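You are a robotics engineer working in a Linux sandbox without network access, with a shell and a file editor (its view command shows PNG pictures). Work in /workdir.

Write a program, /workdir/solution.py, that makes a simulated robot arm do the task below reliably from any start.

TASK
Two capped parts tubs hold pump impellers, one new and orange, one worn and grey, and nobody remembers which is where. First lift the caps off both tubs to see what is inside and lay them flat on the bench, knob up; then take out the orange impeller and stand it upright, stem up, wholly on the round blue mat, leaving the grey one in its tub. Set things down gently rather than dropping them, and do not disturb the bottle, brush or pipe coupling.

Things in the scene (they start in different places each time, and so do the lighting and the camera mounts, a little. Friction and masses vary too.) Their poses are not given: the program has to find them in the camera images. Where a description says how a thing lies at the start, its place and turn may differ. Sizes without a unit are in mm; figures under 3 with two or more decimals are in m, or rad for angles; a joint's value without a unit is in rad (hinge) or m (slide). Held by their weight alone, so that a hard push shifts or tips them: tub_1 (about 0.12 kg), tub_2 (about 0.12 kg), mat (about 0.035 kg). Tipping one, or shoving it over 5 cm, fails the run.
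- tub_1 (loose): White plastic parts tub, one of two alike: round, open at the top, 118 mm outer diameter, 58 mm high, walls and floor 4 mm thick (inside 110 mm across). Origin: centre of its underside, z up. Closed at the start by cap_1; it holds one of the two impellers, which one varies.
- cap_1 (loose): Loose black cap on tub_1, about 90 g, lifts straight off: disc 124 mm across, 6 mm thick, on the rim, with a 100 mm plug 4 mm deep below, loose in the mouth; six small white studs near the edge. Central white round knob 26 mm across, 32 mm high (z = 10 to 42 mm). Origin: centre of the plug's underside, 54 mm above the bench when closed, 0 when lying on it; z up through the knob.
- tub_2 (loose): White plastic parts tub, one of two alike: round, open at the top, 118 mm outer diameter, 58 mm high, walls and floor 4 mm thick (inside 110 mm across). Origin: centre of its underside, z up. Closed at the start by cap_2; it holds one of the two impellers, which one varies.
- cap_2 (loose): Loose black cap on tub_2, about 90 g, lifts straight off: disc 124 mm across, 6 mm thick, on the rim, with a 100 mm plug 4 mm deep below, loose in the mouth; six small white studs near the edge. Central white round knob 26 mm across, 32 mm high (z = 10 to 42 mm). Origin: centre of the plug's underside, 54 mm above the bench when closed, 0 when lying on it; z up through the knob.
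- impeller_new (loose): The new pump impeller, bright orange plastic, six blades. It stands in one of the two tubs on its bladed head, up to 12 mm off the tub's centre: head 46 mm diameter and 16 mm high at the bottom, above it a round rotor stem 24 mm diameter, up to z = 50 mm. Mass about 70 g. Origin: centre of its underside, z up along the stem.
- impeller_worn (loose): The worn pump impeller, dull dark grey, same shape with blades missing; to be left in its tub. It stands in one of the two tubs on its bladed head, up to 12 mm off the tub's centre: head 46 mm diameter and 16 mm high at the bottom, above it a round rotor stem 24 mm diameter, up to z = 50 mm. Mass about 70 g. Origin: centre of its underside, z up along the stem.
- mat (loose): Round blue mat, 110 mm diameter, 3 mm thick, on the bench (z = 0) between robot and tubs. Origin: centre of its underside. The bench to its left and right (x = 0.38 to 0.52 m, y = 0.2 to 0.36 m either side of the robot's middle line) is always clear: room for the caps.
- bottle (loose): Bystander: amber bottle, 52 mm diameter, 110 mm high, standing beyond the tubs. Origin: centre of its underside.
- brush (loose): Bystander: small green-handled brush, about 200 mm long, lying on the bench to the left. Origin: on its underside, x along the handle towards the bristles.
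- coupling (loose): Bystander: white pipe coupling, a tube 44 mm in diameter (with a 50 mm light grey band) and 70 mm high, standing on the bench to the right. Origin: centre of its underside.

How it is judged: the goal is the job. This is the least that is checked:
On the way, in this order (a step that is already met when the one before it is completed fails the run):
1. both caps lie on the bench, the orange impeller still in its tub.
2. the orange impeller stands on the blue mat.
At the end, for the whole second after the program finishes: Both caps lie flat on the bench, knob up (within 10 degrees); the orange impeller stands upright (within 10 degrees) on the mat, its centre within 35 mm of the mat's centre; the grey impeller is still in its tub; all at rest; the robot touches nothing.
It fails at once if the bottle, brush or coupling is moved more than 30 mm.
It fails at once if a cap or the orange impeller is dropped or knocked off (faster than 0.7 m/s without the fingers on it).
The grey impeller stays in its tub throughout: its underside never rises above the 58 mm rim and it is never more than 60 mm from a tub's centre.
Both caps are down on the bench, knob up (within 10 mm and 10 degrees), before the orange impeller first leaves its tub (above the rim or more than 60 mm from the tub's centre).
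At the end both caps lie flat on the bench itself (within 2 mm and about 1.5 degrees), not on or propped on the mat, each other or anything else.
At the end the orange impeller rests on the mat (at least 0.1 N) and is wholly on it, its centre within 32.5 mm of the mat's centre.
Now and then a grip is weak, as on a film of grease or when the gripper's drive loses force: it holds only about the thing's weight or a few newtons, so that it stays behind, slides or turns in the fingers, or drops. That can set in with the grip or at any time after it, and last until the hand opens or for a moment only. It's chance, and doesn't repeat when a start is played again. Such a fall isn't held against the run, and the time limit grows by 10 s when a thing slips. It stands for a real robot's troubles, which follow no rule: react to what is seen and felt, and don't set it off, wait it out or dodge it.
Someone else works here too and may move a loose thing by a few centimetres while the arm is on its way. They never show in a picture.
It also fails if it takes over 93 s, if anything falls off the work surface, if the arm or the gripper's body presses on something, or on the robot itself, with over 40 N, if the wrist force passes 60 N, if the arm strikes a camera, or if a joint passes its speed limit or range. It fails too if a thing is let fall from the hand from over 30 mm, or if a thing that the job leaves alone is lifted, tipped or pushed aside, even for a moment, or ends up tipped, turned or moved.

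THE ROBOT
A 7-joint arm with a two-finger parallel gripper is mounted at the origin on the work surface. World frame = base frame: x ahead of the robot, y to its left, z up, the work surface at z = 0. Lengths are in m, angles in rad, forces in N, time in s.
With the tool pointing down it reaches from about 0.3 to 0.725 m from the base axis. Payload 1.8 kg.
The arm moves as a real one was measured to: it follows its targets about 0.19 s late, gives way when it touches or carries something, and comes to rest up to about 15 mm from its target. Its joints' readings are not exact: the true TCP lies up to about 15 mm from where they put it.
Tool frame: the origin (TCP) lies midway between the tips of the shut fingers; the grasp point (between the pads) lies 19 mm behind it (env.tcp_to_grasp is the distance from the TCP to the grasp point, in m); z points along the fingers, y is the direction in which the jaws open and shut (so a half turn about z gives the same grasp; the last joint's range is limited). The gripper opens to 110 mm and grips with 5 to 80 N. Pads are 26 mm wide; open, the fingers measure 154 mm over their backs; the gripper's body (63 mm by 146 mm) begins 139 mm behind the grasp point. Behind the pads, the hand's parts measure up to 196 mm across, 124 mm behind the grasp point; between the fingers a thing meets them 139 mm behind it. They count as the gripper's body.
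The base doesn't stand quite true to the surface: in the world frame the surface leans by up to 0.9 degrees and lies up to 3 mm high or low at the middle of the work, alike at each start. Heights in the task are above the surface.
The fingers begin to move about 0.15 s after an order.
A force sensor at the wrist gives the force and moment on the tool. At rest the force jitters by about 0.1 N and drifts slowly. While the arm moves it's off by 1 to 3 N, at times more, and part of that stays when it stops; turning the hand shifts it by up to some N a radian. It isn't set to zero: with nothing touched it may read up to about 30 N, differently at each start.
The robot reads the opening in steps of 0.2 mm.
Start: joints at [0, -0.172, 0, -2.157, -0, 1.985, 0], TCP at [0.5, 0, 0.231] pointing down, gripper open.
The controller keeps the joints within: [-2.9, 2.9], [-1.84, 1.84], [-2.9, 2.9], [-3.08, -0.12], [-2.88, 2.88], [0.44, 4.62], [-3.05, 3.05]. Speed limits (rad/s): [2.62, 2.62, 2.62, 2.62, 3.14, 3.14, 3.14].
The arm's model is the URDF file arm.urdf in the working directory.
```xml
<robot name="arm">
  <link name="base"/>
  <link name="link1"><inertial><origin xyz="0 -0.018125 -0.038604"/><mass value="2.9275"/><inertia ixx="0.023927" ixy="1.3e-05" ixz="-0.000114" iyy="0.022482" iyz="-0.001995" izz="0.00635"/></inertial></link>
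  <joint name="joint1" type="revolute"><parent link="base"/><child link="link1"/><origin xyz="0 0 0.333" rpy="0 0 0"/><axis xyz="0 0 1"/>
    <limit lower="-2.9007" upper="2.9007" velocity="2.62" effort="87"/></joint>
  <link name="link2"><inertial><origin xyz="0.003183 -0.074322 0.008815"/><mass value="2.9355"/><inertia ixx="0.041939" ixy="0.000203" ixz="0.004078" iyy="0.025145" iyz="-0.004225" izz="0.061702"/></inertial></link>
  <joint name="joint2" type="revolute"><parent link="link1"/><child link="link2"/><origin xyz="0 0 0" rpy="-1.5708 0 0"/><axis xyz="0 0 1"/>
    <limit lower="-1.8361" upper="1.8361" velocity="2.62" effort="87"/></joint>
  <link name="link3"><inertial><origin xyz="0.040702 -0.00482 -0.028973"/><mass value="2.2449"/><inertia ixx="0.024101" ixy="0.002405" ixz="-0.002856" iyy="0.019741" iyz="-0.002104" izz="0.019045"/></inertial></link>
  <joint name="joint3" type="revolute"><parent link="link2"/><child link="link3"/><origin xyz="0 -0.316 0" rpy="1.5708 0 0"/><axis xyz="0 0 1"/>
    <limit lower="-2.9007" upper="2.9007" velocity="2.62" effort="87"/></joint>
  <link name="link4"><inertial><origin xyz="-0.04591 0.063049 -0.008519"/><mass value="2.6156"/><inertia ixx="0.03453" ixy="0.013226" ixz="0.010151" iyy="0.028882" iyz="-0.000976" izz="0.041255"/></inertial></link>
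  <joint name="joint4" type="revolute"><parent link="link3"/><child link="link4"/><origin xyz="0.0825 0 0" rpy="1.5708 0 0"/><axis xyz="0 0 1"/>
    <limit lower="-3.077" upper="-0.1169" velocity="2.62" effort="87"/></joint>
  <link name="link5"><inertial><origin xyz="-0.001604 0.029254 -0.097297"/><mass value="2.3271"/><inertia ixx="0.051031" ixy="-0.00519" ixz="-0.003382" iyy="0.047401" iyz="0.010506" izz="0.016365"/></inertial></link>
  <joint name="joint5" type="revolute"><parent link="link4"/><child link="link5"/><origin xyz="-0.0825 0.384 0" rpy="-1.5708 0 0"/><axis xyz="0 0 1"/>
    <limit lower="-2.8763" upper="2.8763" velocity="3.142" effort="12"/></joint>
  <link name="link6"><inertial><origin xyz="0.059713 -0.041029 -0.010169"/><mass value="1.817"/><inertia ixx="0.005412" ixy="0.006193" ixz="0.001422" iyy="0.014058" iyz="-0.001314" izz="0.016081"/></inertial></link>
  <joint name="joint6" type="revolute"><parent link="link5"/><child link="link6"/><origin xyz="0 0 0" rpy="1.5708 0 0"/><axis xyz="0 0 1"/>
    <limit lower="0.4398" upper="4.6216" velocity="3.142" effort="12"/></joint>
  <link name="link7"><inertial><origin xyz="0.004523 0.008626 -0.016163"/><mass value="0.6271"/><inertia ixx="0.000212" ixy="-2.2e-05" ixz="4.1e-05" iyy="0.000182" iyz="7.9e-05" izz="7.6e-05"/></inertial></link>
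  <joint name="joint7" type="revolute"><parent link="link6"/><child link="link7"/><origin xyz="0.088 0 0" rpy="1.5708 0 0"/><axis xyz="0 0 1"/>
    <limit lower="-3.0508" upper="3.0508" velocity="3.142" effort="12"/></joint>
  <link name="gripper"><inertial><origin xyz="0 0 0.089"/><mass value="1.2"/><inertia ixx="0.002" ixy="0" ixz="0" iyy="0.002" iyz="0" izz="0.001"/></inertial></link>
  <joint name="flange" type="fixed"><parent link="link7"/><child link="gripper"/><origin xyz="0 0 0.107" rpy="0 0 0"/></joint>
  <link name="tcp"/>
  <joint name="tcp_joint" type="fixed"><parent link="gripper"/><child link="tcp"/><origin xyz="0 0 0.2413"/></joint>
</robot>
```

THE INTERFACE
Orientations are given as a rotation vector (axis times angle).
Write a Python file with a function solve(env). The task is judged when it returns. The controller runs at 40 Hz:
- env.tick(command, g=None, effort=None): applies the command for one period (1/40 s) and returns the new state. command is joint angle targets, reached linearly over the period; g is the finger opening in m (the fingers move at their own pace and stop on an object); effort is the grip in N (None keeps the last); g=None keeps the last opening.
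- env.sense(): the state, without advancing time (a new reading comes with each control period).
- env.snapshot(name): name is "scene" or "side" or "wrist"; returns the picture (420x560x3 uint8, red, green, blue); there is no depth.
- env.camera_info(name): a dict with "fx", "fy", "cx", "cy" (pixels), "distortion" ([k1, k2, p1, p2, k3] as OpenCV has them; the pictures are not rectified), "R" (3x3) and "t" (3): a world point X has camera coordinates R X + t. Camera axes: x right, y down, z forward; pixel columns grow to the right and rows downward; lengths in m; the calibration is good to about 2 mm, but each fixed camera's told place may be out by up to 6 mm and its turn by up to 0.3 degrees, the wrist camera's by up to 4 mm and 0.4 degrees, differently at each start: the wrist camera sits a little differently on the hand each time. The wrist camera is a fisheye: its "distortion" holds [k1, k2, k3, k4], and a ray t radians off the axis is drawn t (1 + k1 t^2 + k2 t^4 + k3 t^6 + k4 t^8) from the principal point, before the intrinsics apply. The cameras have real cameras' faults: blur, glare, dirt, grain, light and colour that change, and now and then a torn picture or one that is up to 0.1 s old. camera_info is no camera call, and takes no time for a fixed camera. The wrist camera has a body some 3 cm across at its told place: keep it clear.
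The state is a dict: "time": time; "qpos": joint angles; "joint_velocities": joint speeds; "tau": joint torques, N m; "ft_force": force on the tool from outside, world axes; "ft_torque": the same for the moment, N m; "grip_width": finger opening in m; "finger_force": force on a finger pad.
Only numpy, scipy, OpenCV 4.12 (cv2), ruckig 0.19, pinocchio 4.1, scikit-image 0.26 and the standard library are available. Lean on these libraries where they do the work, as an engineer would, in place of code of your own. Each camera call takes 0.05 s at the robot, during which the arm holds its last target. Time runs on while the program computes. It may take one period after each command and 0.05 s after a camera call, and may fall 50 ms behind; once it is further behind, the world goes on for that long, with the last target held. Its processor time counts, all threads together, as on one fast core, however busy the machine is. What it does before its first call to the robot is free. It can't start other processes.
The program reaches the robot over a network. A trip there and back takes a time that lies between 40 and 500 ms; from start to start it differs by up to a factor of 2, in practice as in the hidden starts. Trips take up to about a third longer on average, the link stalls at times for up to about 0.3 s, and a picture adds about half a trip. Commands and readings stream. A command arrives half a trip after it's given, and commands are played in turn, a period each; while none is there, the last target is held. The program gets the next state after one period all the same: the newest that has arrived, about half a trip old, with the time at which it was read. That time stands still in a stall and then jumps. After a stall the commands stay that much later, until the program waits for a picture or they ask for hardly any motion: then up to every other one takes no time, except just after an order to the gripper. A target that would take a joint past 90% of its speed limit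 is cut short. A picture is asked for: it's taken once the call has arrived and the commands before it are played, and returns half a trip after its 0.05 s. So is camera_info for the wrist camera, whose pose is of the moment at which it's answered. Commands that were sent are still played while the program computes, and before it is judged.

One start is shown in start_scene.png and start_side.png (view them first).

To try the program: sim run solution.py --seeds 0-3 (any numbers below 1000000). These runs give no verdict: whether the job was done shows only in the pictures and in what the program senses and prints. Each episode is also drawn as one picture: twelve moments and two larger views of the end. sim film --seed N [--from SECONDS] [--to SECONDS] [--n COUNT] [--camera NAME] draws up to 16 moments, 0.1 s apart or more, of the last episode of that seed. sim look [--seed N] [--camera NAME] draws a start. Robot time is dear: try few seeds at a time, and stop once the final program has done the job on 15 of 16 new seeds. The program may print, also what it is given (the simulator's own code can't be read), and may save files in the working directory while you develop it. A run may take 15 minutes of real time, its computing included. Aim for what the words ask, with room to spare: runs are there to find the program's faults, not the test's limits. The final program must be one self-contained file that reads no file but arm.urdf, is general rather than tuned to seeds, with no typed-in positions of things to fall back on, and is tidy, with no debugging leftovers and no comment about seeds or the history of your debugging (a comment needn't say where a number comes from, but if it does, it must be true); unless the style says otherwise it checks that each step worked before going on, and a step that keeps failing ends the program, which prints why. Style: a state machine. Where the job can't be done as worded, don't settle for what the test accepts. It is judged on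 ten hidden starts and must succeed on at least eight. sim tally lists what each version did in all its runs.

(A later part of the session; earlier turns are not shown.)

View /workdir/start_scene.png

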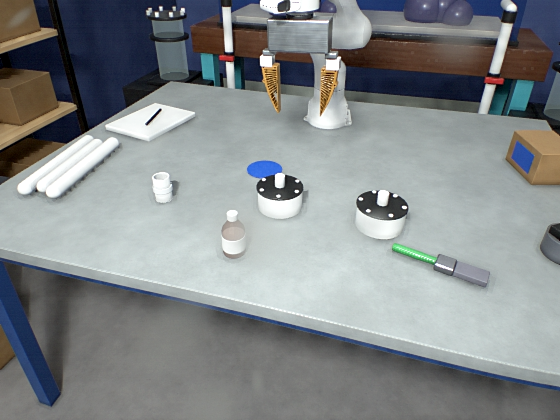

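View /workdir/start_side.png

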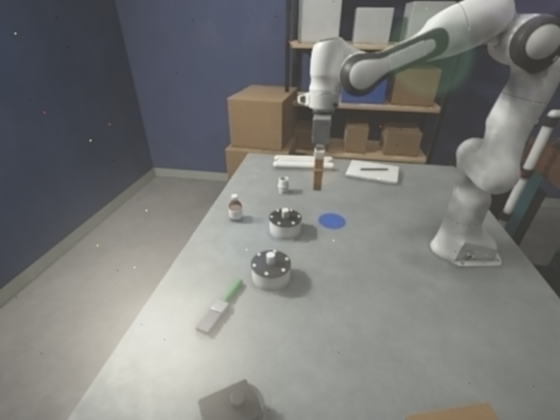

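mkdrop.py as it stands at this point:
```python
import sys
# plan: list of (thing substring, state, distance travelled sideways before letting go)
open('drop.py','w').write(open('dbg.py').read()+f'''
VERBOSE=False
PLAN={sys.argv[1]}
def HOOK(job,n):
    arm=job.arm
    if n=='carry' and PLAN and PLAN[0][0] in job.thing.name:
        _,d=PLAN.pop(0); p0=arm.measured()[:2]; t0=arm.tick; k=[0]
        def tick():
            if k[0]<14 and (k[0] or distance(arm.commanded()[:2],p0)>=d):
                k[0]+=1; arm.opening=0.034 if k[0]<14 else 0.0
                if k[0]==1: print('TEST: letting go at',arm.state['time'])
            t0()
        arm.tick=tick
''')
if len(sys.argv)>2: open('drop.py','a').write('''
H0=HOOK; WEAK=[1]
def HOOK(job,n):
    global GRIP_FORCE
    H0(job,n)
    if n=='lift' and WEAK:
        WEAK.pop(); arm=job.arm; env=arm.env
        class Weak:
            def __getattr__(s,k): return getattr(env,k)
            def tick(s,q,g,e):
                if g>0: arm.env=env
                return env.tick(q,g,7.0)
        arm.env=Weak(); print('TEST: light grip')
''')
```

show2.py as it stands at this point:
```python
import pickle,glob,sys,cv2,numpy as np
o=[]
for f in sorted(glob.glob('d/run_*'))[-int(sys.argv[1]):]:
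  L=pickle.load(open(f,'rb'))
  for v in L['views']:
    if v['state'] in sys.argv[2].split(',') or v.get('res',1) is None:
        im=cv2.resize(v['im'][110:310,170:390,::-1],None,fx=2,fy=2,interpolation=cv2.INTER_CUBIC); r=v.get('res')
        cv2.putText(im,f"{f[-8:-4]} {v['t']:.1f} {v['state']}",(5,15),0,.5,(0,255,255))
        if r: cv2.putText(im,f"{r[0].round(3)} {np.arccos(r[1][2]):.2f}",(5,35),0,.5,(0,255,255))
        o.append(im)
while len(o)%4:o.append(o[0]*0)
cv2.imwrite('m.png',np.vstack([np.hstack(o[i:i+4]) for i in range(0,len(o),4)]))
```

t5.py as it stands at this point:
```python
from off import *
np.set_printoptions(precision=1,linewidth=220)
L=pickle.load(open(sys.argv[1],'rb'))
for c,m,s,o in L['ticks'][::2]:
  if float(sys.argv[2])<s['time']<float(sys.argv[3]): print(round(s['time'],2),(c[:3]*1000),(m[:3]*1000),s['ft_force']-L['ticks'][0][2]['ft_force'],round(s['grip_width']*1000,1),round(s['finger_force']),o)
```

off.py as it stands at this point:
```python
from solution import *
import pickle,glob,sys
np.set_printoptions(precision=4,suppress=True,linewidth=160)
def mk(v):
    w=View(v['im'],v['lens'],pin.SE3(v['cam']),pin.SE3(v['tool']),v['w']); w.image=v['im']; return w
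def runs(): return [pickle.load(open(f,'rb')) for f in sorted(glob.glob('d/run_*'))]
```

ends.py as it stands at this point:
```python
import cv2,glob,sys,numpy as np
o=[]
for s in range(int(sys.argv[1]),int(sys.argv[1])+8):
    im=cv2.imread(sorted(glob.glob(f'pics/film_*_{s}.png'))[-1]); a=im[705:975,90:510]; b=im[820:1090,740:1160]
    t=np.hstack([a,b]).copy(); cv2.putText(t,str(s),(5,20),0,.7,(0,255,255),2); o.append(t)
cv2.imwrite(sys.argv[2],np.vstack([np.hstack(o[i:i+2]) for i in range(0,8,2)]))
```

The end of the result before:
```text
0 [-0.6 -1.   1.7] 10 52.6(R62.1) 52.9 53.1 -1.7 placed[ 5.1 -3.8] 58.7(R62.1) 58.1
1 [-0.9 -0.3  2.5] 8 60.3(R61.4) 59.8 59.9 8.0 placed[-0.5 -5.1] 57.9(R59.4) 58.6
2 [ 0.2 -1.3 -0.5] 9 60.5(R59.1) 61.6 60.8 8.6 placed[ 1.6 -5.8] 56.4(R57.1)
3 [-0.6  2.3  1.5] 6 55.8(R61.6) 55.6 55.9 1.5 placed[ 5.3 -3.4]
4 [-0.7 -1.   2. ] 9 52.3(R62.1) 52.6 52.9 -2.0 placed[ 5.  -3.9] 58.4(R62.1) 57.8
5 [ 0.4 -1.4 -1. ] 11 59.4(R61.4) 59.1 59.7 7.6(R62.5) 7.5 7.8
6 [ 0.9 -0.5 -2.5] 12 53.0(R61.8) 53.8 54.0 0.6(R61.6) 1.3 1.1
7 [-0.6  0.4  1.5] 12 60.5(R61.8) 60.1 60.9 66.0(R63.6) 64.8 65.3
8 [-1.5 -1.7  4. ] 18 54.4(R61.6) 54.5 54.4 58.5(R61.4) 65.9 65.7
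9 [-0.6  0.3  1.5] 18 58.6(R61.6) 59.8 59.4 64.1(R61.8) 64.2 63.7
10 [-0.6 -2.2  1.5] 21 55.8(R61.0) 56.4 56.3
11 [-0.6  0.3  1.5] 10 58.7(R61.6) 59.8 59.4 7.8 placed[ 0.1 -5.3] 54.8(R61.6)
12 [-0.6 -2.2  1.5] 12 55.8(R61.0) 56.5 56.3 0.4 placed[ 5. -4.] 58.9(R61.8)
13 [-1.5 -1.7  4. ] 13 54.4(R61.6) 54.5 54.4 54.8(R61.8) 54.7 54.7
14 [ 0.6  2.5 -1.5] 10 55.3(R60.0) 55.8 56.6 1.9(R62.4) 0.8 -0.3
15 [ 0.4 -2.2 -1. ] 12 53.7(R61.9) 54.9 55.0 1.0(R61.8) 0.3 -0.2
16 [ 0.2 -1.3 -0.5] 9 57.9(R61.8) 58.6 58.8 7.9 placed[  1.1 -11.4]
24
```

```bash
cd /workdir; python3 mkdrop.py "[('cap',0.014),('imp',0.005)]"; sim run drop.py --seeds 11; python3 mkdrop.py "[('imp',0.009)]"; sim run drop.py --seeds 9; sim tally | tail -3; python3 show2.py 2 search,verify
```

View /workdir/m.png

```text
seed 11: ran (84.73 s, 0.57 s of it while the program computed)
  peaks (forces smoothed over 0.04 s; joint_speed as a share of its limit): {'wrist_N': 7.56, 'joint_speed': 0.53}
  printed:
    TEST: letting go at 7.7083
      8.9 s  the left cap slipped from the fingers
     24.3 s  the left cap is in place, 252 mm from the mat's centre
     31.2 s  the right cap slipped from the fingers
     46.6 s  the right cap is in place, 321 mm from the mat's centre
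     48.6 s  the orange impeller is in the tub at [ 0.684 -0.122]
    TEST: letting go at 55.475
     56.7 s  the orange impeller slipped from the fingers
     83.3 s  the orange impeller is in place, 10 mm from the mat's centre
     83.3 s  done: both caps lie on the bench and the orange impeller stands on the mat
    d/run_1799216072420185323.pkl
seed 11 drawn, picture: /workdir/pics/film_37_11.png
1 run
seed 9: ran (70.34 s, 0.28 s of it while the program computed)
  peaks (forces smoothed over 0.04 s; joint_speed as a share of its limit): {'wrist_N': 9.02, 'joint_speed': 0.51}; upsets: ['mat was moved 22 mm at 4.0 s']
  printed:
     14.0 s  the left cap is in place, 392 mm from the mat's centre
     21.0 s  the right cap slipped from the fingers
     36.0 s  the right cap is in place, 202 mm from the mat's centre
     39.7 s  the orange impeller is in the tub at [0.589 0.063]
    TEST: letting go at 47.7
     48.8 s  the orange impeller slipped from the fingers
          50.5 sight search False [ 0.524  -0.0272  0.0063] tilt 0.00 tcp [ 0.405  -0.027   0.1348] err [ 1.   0.2 -0.2 -1.4  0.8  3.5]
     68.9 s  the orange impeller is in place, 4 mm from the mat's centre
     68.9 s  done: both caps lie on the bench and the orange impeller stands on the mat
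    d/run_1799216162154350046.pkl
seed 9 drawn, picture: /workdir/pics/film_38_9.png
1 run
version 13, drop.py: 1 runs, on seeds 11; peak wrist force 8 N, highest fall 17 mm, largest shift of a thing to be left alone 2 mm
version 14, drop.py: 1 runs, on seeds 9; peak wrist force 9 N, highest fall 27 mm, largest shift of a thing to be left alone 0 mm
The program as it stands hasn't run.
```

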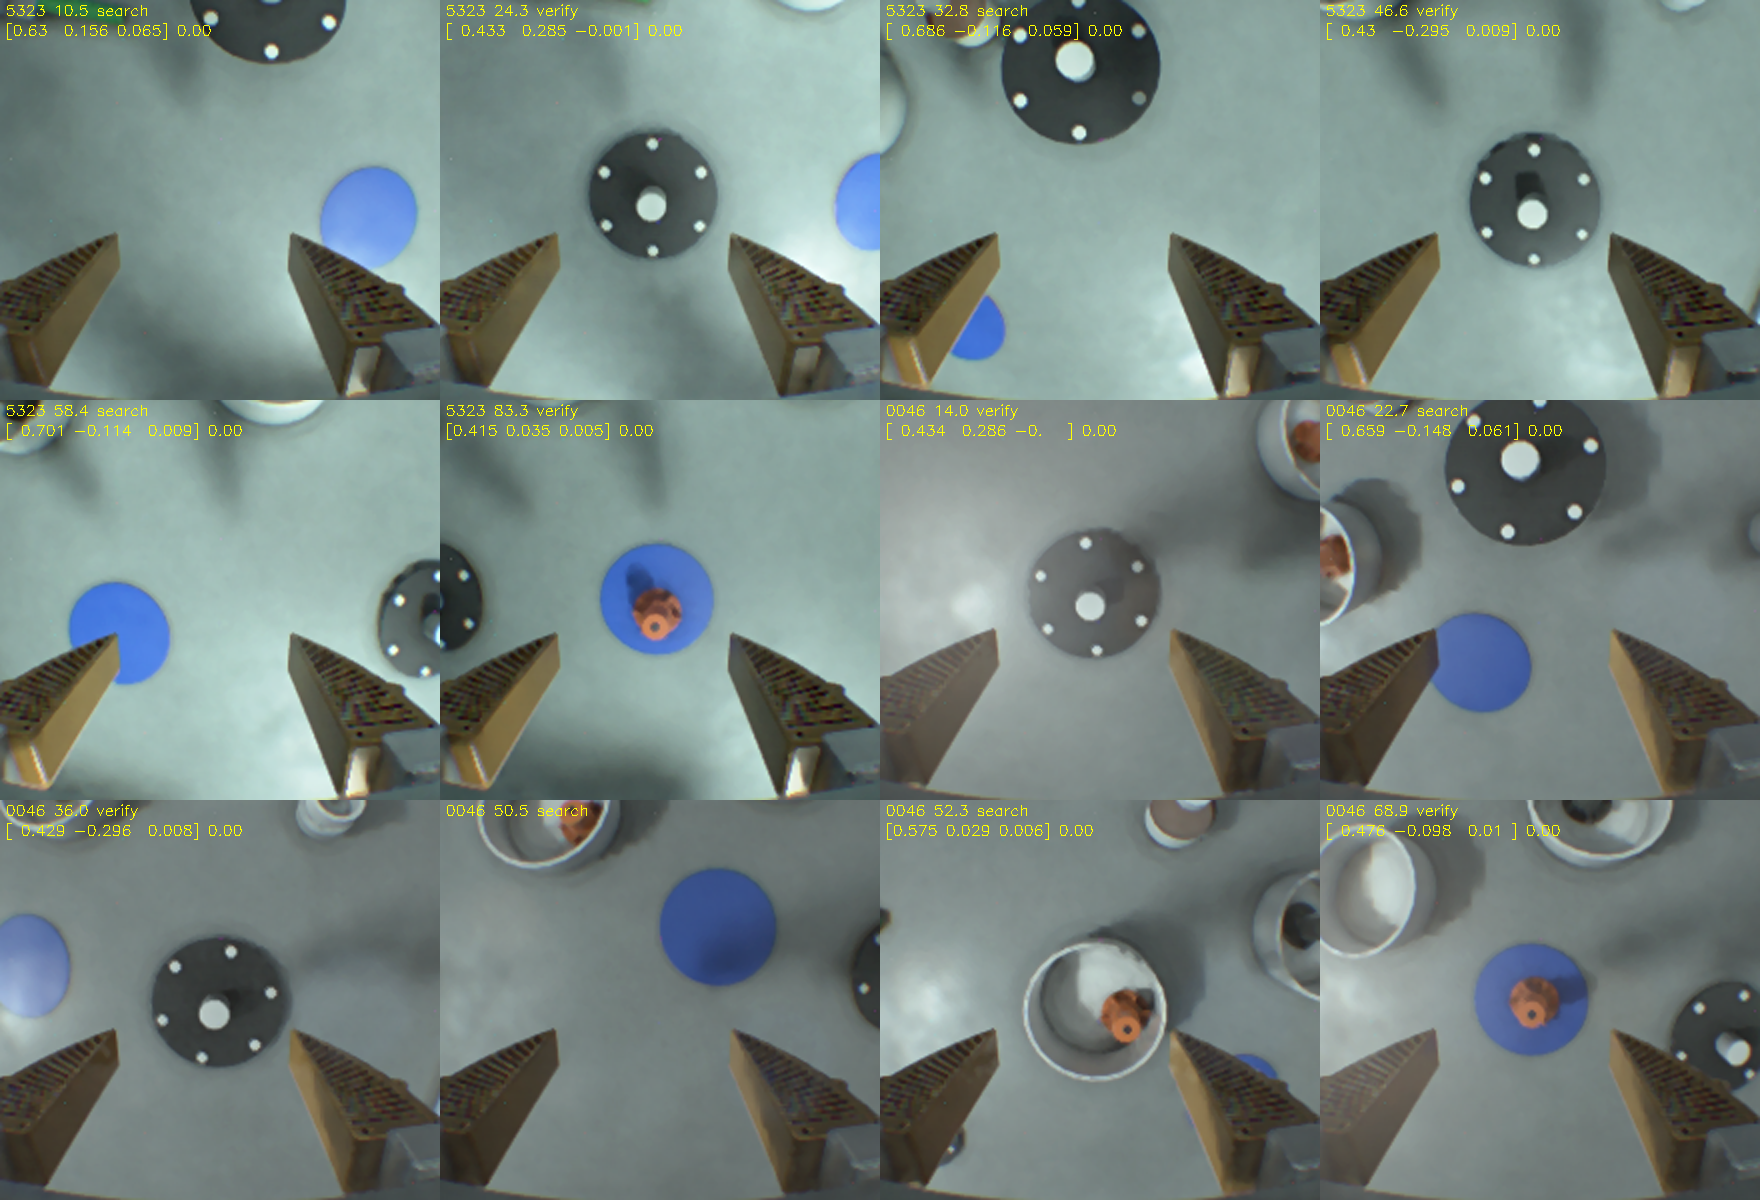

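```bash
cd /workdir; python3 t5.py d/run_1799216072420185323.pkl 29.8 31.3 | awk 'NR%2'; echo; python3 t5.py d/run_1799216162154350046.pkl 19.6 21.1 | awk 'NR%2'; python3 -c "
from off import *
for v in runs()[-2]['views']:
  if v['t']>56: print(round(v['t'],1),v['state'],v.get('res'),v['w'])"
```

```text
29.82 [ 684.1 -121.7   78.2] [ 683.2 -123.6   79.1] [-0.1 -0.1  0.2] 70.0 0 0.07
29.91 [ 684.1 -121.6   78.2] [ 683.2 -123.6   79.1] [-0.2  0.   0.2] 70.0 0 0.0
30.03 [ 684.1 -121.6   78.2] [ 683.2 -122.6   79. ] [-0.3  0.1  0.2] 70.0 0 0.0
30.14 [ 684.1 -121.6   78.2] [ 683.3 -121.6   78.8] [-0.3  0.1 -0.1] 70.0 0 0.0
30.23 [ 684.1 -121.6   78.2] [ 683.3 -121.6   78.8] [-0.3 -0.1 -0.1] 70.0 0 0.0
30.34 [ 684.1 -121.6   78.2] [ 683.3 -121.6   78.8] [-0.2 -0.1 -0.1] 37.7 0 0.0
30.44 [ 684.1 -121.6   78.2] [ 683.6 -121.6   79. ] [-0.8  0.   2.4] 23.3 30 0.0
30.53 [ 684.1 -121.6   78.2] [ 683.6 -121.6   79. ] [-0.6  0.1  2.4] 23.3 30 0.0
30.63 [ 684.1 -121.6   79. ] [ 683.6 -121.6   79. ] [-0.   0.3  0.2] 24.3 6 0.0
30.74 [ 684.1 -121.6   84.8] [ 683.6 -121.6   79. ] [0.  0.1 0.2] 24.5 5 0.0
30.83 [ 684.1 -121.6   96.7] [ 683.6 -121.6   79. ] [0.  0.2 0.3] 24.5 5 0.0
30.94 [ 684.1 -121.6  110.2] [ 683.9 -121.7   79.8] [-0.1 -0.3 -1.5] 24.5 5 0.0
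31.02 [ 684.1 -121.6  120.4] [ 684.3 -121.6   83.7] [ 0.2 -0.5 -1.6] 24.3 5 0.0
31.14 [ 684.1 -121.6  123.9] [ 684.7 -121.4   98.4] [-0.1  0.3  0.1] 22.8 5 0.0
31.24 [ 684.1 -121.6  124.2] [ 684.9 -121.4  112.7] [-0.1  0.3  0.5] 4.8 0 0.0

19.65 [ 657.8 -150.5   79.2] [ 657.1 -151.2   80. ] [-0.2 -0.3 -0.3] 70.0 0 0.0
19.75 [ 657.8 -150.5   79.2] [ 657.1 -150.5   79.8] [-0.2  0.1 -0. ] 70.0 0 0.0
19.83 [ 657.8 -150.5   79.2] [ 657.2 -150.5   79.8] [-0.1  0.  -0.3] 69.4 0 0.0
19.94 [ 657.8 -150.5   79.2] [ 657.2 -150.5   79.8] [-0.1  0.  -0.2] 37.7 0 0.0
20.05 [ 657.8 -150.5   79.2] [ 657.4 -150.5   79.9] [-0.6  0.2  1.6] 23.3 30 0.0
20.16 [ 657.8 -150.5   79.2] [ 657.4 -150.5   79.9] [-0.3 -0.1  0.7] 22.1 31 0.0
20.26 [ 657.8 -150.5   79.2] [ 657.4 -150.5   79.9] [-0.1 -0.1 -0.6] 25.2 2 0.0
20.35 [ 657.8 -150.5   79.2] [ 657.4 -150.5   79.9] [-0.1 -0.1 -0.1] 25.3 2 0.0
20.44 [ 657.8 -150.5   79.5] [ 657.4 -150.5   79.9] [-0.2  0.3 -0.2] 25.3 2 0.0
20.53 [ 657.8 -150.5   83.6] [ 657.4 -150.5   79.9] [-0.2  0.  -0.3] 25.3 2 0.0
20.66 [ 657.8 -150.5   94.3] [ 657.4 -150.5   79.9] [-0.3  0.  -0.2] 25.3 2 0.0
20.75 [ 657.8 -150.5  107.9] [ 657.7 -150.6   81.1] [-0.1 -0.  -1.3] 25.2 2 0.0
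20.85 [ 657.8 -150.5  119.4] [ 658.3 -150.5   87.9] [ 0.2  0.6 -1.7] 25.0 2 0.0
20.86 [ 657.8 -150.5  124.5] [ 658.4 -150.5   88.9] [-0.   0.3 -1.5] 25.0 2 0.0
21.03 [ 657.8 -150.5  125.2] [ 659.  -150.1  112.9] [ 0.4 -1.   0.4] 6.0 0 0.0
58.4 search (array([ 0.7007, -0.1143,  0.009 ]), array([0., 0., 1.])) 0.10999
60.3 approach (array([ 0.6804, -0.1175,  0.032 ]), array([ 0.9455, -0.2756, -0.1736])) 0.10999
62.1 approach (array([ 0.6793, -0.1148,  0.032 ]), array([ 0.9455, -0.2756, -0.1736])) 0.10999
63.6 close_in (array([ 0.6782, -0.1112,  0.032 ]), array([ 0.9455, -0.2756, -0.1736])) 0.07004
67.2 close_in (array([ 0.6807, -0.1121,  0.032 ]), array([ 0.9455, -0.2756, -0.1736])) 0.0459
71.6 aim None 0.01989
72.9 aim None 0.01989
83.3 verify (array([0.4154, 0.0352, 0.005 ]), array([0., 0., 1.])) 0.10999
```

```bash
cd /workdir; awk 'length>120' solution.py; sim run solution.py --seeds 200-207 | grep -v 'cap is in place\|in the tub at\|drawn\|printed'; sim tally | tail -1
```

```text
seed 200: ran (50.11 s, 0.05 s of it while the program computed)
  peaks (forces smoothed over 0.04 s; joint_speed as a share of its limit): {'wrist_N': 10.52, 'joint_speed': 0.34}
     48.7 s  the orange impeller is in place, 5 mm from the mat's centre
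     48.7 s  done: both caps lie on the bench and the orange impeller stands on the mat
seed 201: ran (51.14 s, 0.07 s of it while the program computed)
  peaks (forces smoothed over 0.04 s; joint_speed as a share of its limit): {'wrist_N': 10.54, 'joint_speed': 0.47}
     49.8 s  the orange impeller is in place, 6 mm from the mat's centre
     49.8 s  done: both caps lie on the bench and the orange impeller stands on the mat
seed 202: ran (50.19 s, 0.07 s of it while the program computed)
  peaks (forces smoothed over 0.04 s; joint_speed as a share of its limit): {'wrist_N': 8.66, 'joint_speed': 0.24}
     48.8 s  the orange impeller is in place, 5 mm from the mat's centre
     48.8 s  done: both caps lie on the bench and the orange impeller stands on the mat
seed 203: ran (52.52 s, 0.07 s of it while the program computed)
  peaks (forces smoothed over 0.04 s; joint_speed as a share of its limit): {'wrist_N': 10.46, 'joint_speed': 0.43}; upsets: ['mat was moved 23 mm at 25.2 s']
     51.1 s  the orange impeller is in place, 5 mm from the mat's centre
     51.1 s  done: both caps lie on the bench and the orange impeller stands on the mat
seed 204: ran (44.28 s, 0.07 s of it while the program computed)
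  peaks (forces smoothed over 0.04 s; joint_speed as a share of its limit): {'wrist_N': 7.86, 'joint_speed': 0.24}
     42.9 s  the orange impeller is in place, 4 mm from the mat's centre
     42.9 s  done: both caps lie on the bench and the orange impeller stands on the mat
seed 205: ran (50.6 s, 0.06 s of it while the program computed)
  peaks (forces smoothed over 0.04 s; joint_speed as a share of its limit): {'wrist_N': 8.63, 'joint_speed': 0.24}; upsets: ['mat was moved 21 mm at 16.0 s']
     49.2 s  the orange impeller is in place, 4 mm from the mat's centre
     49.2 s  done: both caps lie on the bench and the orange impeller stands on the mat
seed 206: ran (46.86 s, 0.18 s of it while the program computed)
  peaks (forces smoothed over 0.04 s; joint_speed as a share of its limit): {'wrist_N': 7.87, 'joint_speed': 0.49}; upsets: ['mat was moved 22 mm at 2.6 s']
     45.5 s  the orange impeller is in place, 4 mm from the mat's centre
     45.5 s  done: both caps lie on the bench and the orange impeller stands on the mat
seed 207: ran (53.66 s, 0.06 s of it while the program computed)
  peaks (forces smoothed over 0.04 s; joint_speed as a share of its limit): {'wrist_N': 10.28, 'joint_speed': 0.38}; upsets: ['mat was moved 16 mm at 1.4 s']
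     52.3 s  the orange impeller is in place, 5 mm from the mat's centre
     52.3 s  done: both caps lie on the bench and the orange impeller stands on the mat
8 run
version 15, solution.py as it stands: 8 runs, on seeds 200-207; peak wrist force 10 N, highest fall 0 mm, largest shift of a thing to be left alone 0 mm
```

```bash
cd /workdir; sim run solution.py --seeds 208-215 | grep -v 'cap is in place\|in the tub at\|drawn\|printed'; sim tally | tail -1; python3 ends.py 200 m.png; python3 ends.py 208 m2.png
```

View /workdir/m.png

View /workdir/m2.png

```text
seed 208: ran (49.75 s, 0.18 s of it while the program computed)
  peaks (forces smoothed over 0.04 s; joint_speed as a share of its limit): {'wrist_N': 8.63, 'joint_speed': 0.53}
     48.4 s  the orange impeller is in place, 3 mm from the mat's centre
     48.4 s  done: both caps lie on the bench and the orange impeller stands on the mat
seed 209: ran (50.5 s, 0.07 s of it while the program computed)
  peaks (forces smoothed over 0.04 s; joint_speed as a share of its limit): {'wrist_N': 10.62, 'joint_speed': 0.4}
     49.1 s  the orange impeller is in place, 4 mm from the mat's centre
     49.1 s  done: both caps lie on the bench and the orange impeller stands on the mat
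seed 210: ran (52.3 s, 0.05 s of it while the program computed)
  peaks (forces smoothed over 0.04 s; joint_speed as a share of its limit): {'wrist_N': 7.45, 'joint_speed': 0.46}; upsets: ['mat was moved 23 mm at 15.4 s']
     50.9 s  the orange impeller is in place, 5 mm from the mat's centre
     50.9 s  done: both caps lie on the bench and the orange impeller stands on the mat
seed 211: ran (58.19 s, 0.11 s of it while the program computed)
  peaks (forces smoothed over 0.04 s; joint_speed as a share of its limit): {'wrist_N': 12.21, 'joint_speed': 0.46}; upsets: ['mat was moved 22 mm at 27.5 s']
     56.8 s  the orange impeller is in place, 6 mm from the mat's centre
     56.8 s  done: both caps lie on the bench and the orange impeller stands on the mat
seed 212: ran (47.96 s, 0.06 s of it while the program computed)
  peaks (forces smoothed over 0.04 s; joint_speed as a share of its limit): {'wrist_N': 10.27, 'joint_speed': 0.38}
     46.6 s  the orange impeller is in place, 5 mm from the mat's centre
     46.6 s  done: both caps lie on the bench and the orange impeller stands on the mat
seed 213: ran (53.03 s, 0.05 s of it while the program computed)
  peaks (forces smoothed over 0.04 s; joint_speed as a share of its limit): {'wrist_N': 10.18, 'joint_speed': 0.45}
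     51.6 s  the orange impeller is in place, 6 mm from the mat's centre
     51.6 s  done: both caps lie on the bench and the orange impeller stands on the mat
seed 214: ran (44.97 s, 0.06 s of it while the program computed)
  peaks (forces smoothed over 0.04 s; joint_speed as a share of its limit): {'wrist_N': 8.05, 'joint_speed': 0.3}; upsets: ['mat was moved 24 mm at 1.1 s']
     43.6 s  the orange impeller is in place, 4 mm from the mat's centre
     43.6 s  done: both caps lie on the bench and the orange impeller stands on the mat
seed 215: ran (48.8 s, 0.06 s of it while the program computed)
  peaks (forces smoothed over 0.04 s; joint_speed as a share of its limit): {'wrist_N': 8.93, 'joint_speed': 0.27}; upsets: ['mat was moved 25 mm at 1.2 s']
     47.4 s  the orange impeller is in place, 5 mm from the mat's centre
     47.4 s  done: both caps lie on the bench and the orange impeller stands on the mat
8 run
version 15, solution.py as it stands: 16 runs, on seeds 200-215; peak wrist force 12 N, highest fall 0 mm, largest shift of a thing to be left alone 0 mm
```

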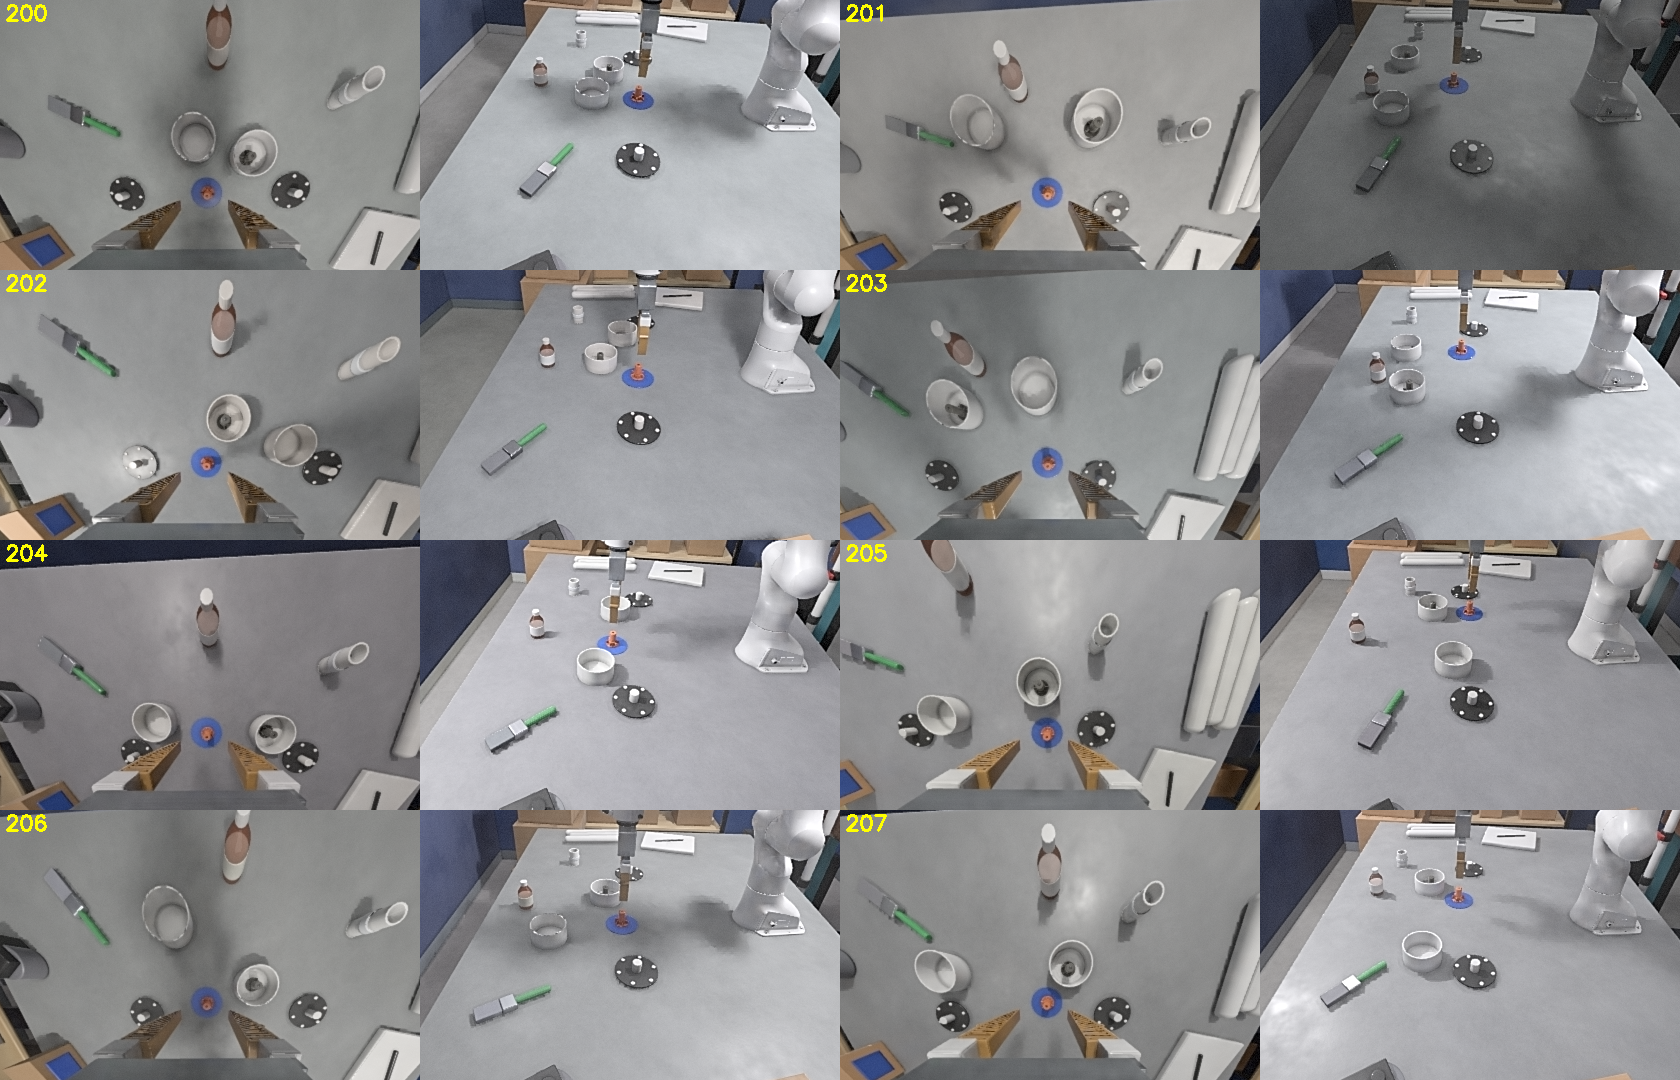

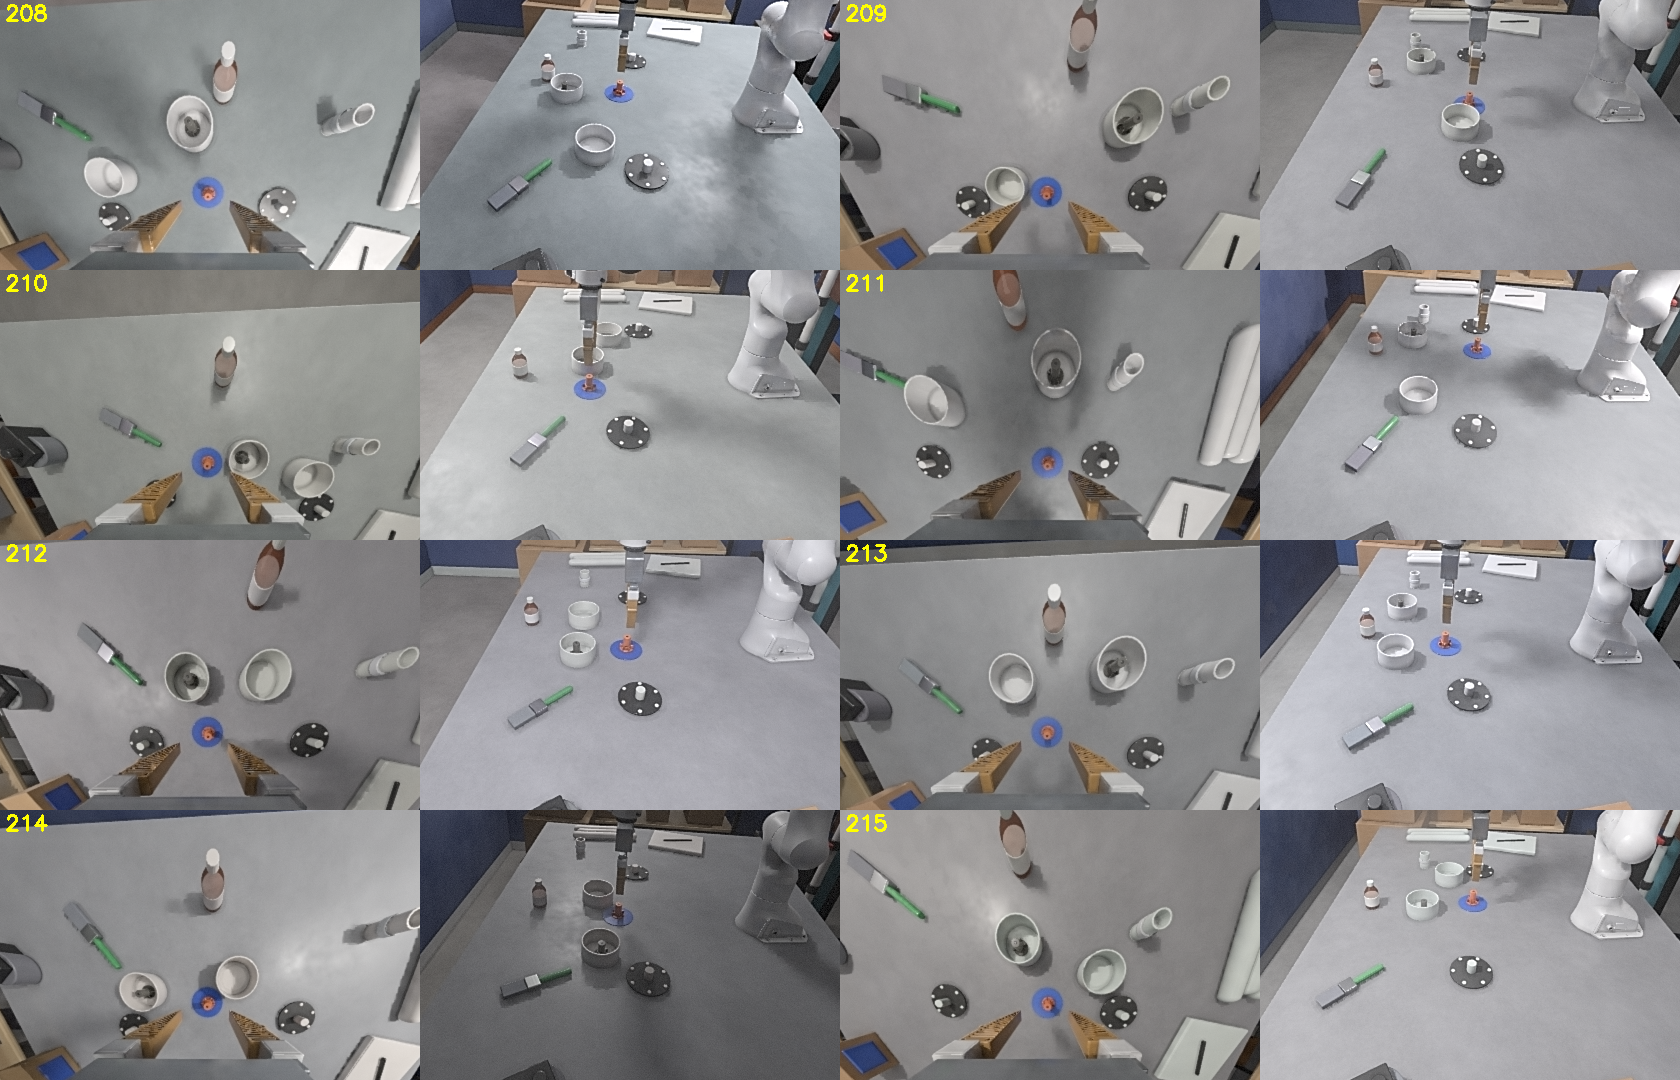

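```bash
cd /workdir; mkdir -p dev; for f in *; do case $f in solution.py|arm.urdf|start_scene.png|start_side.png|pics|dev) ;; *) mv "$f" dev/;; esac; done; ls; grep -n -i 'seed\|pickle\|open(' solution.py; sim tally | tail -1
```

```text
arm.urdf
dev
pics
solution.py
start_scene.png
start_side.png
version 15, solution.py as it stands: 16 runs, on seeds 200-215; peak wrist force 12 N, highest fall 0 mm, largest shift of a thing to be left alone 0 mm
```

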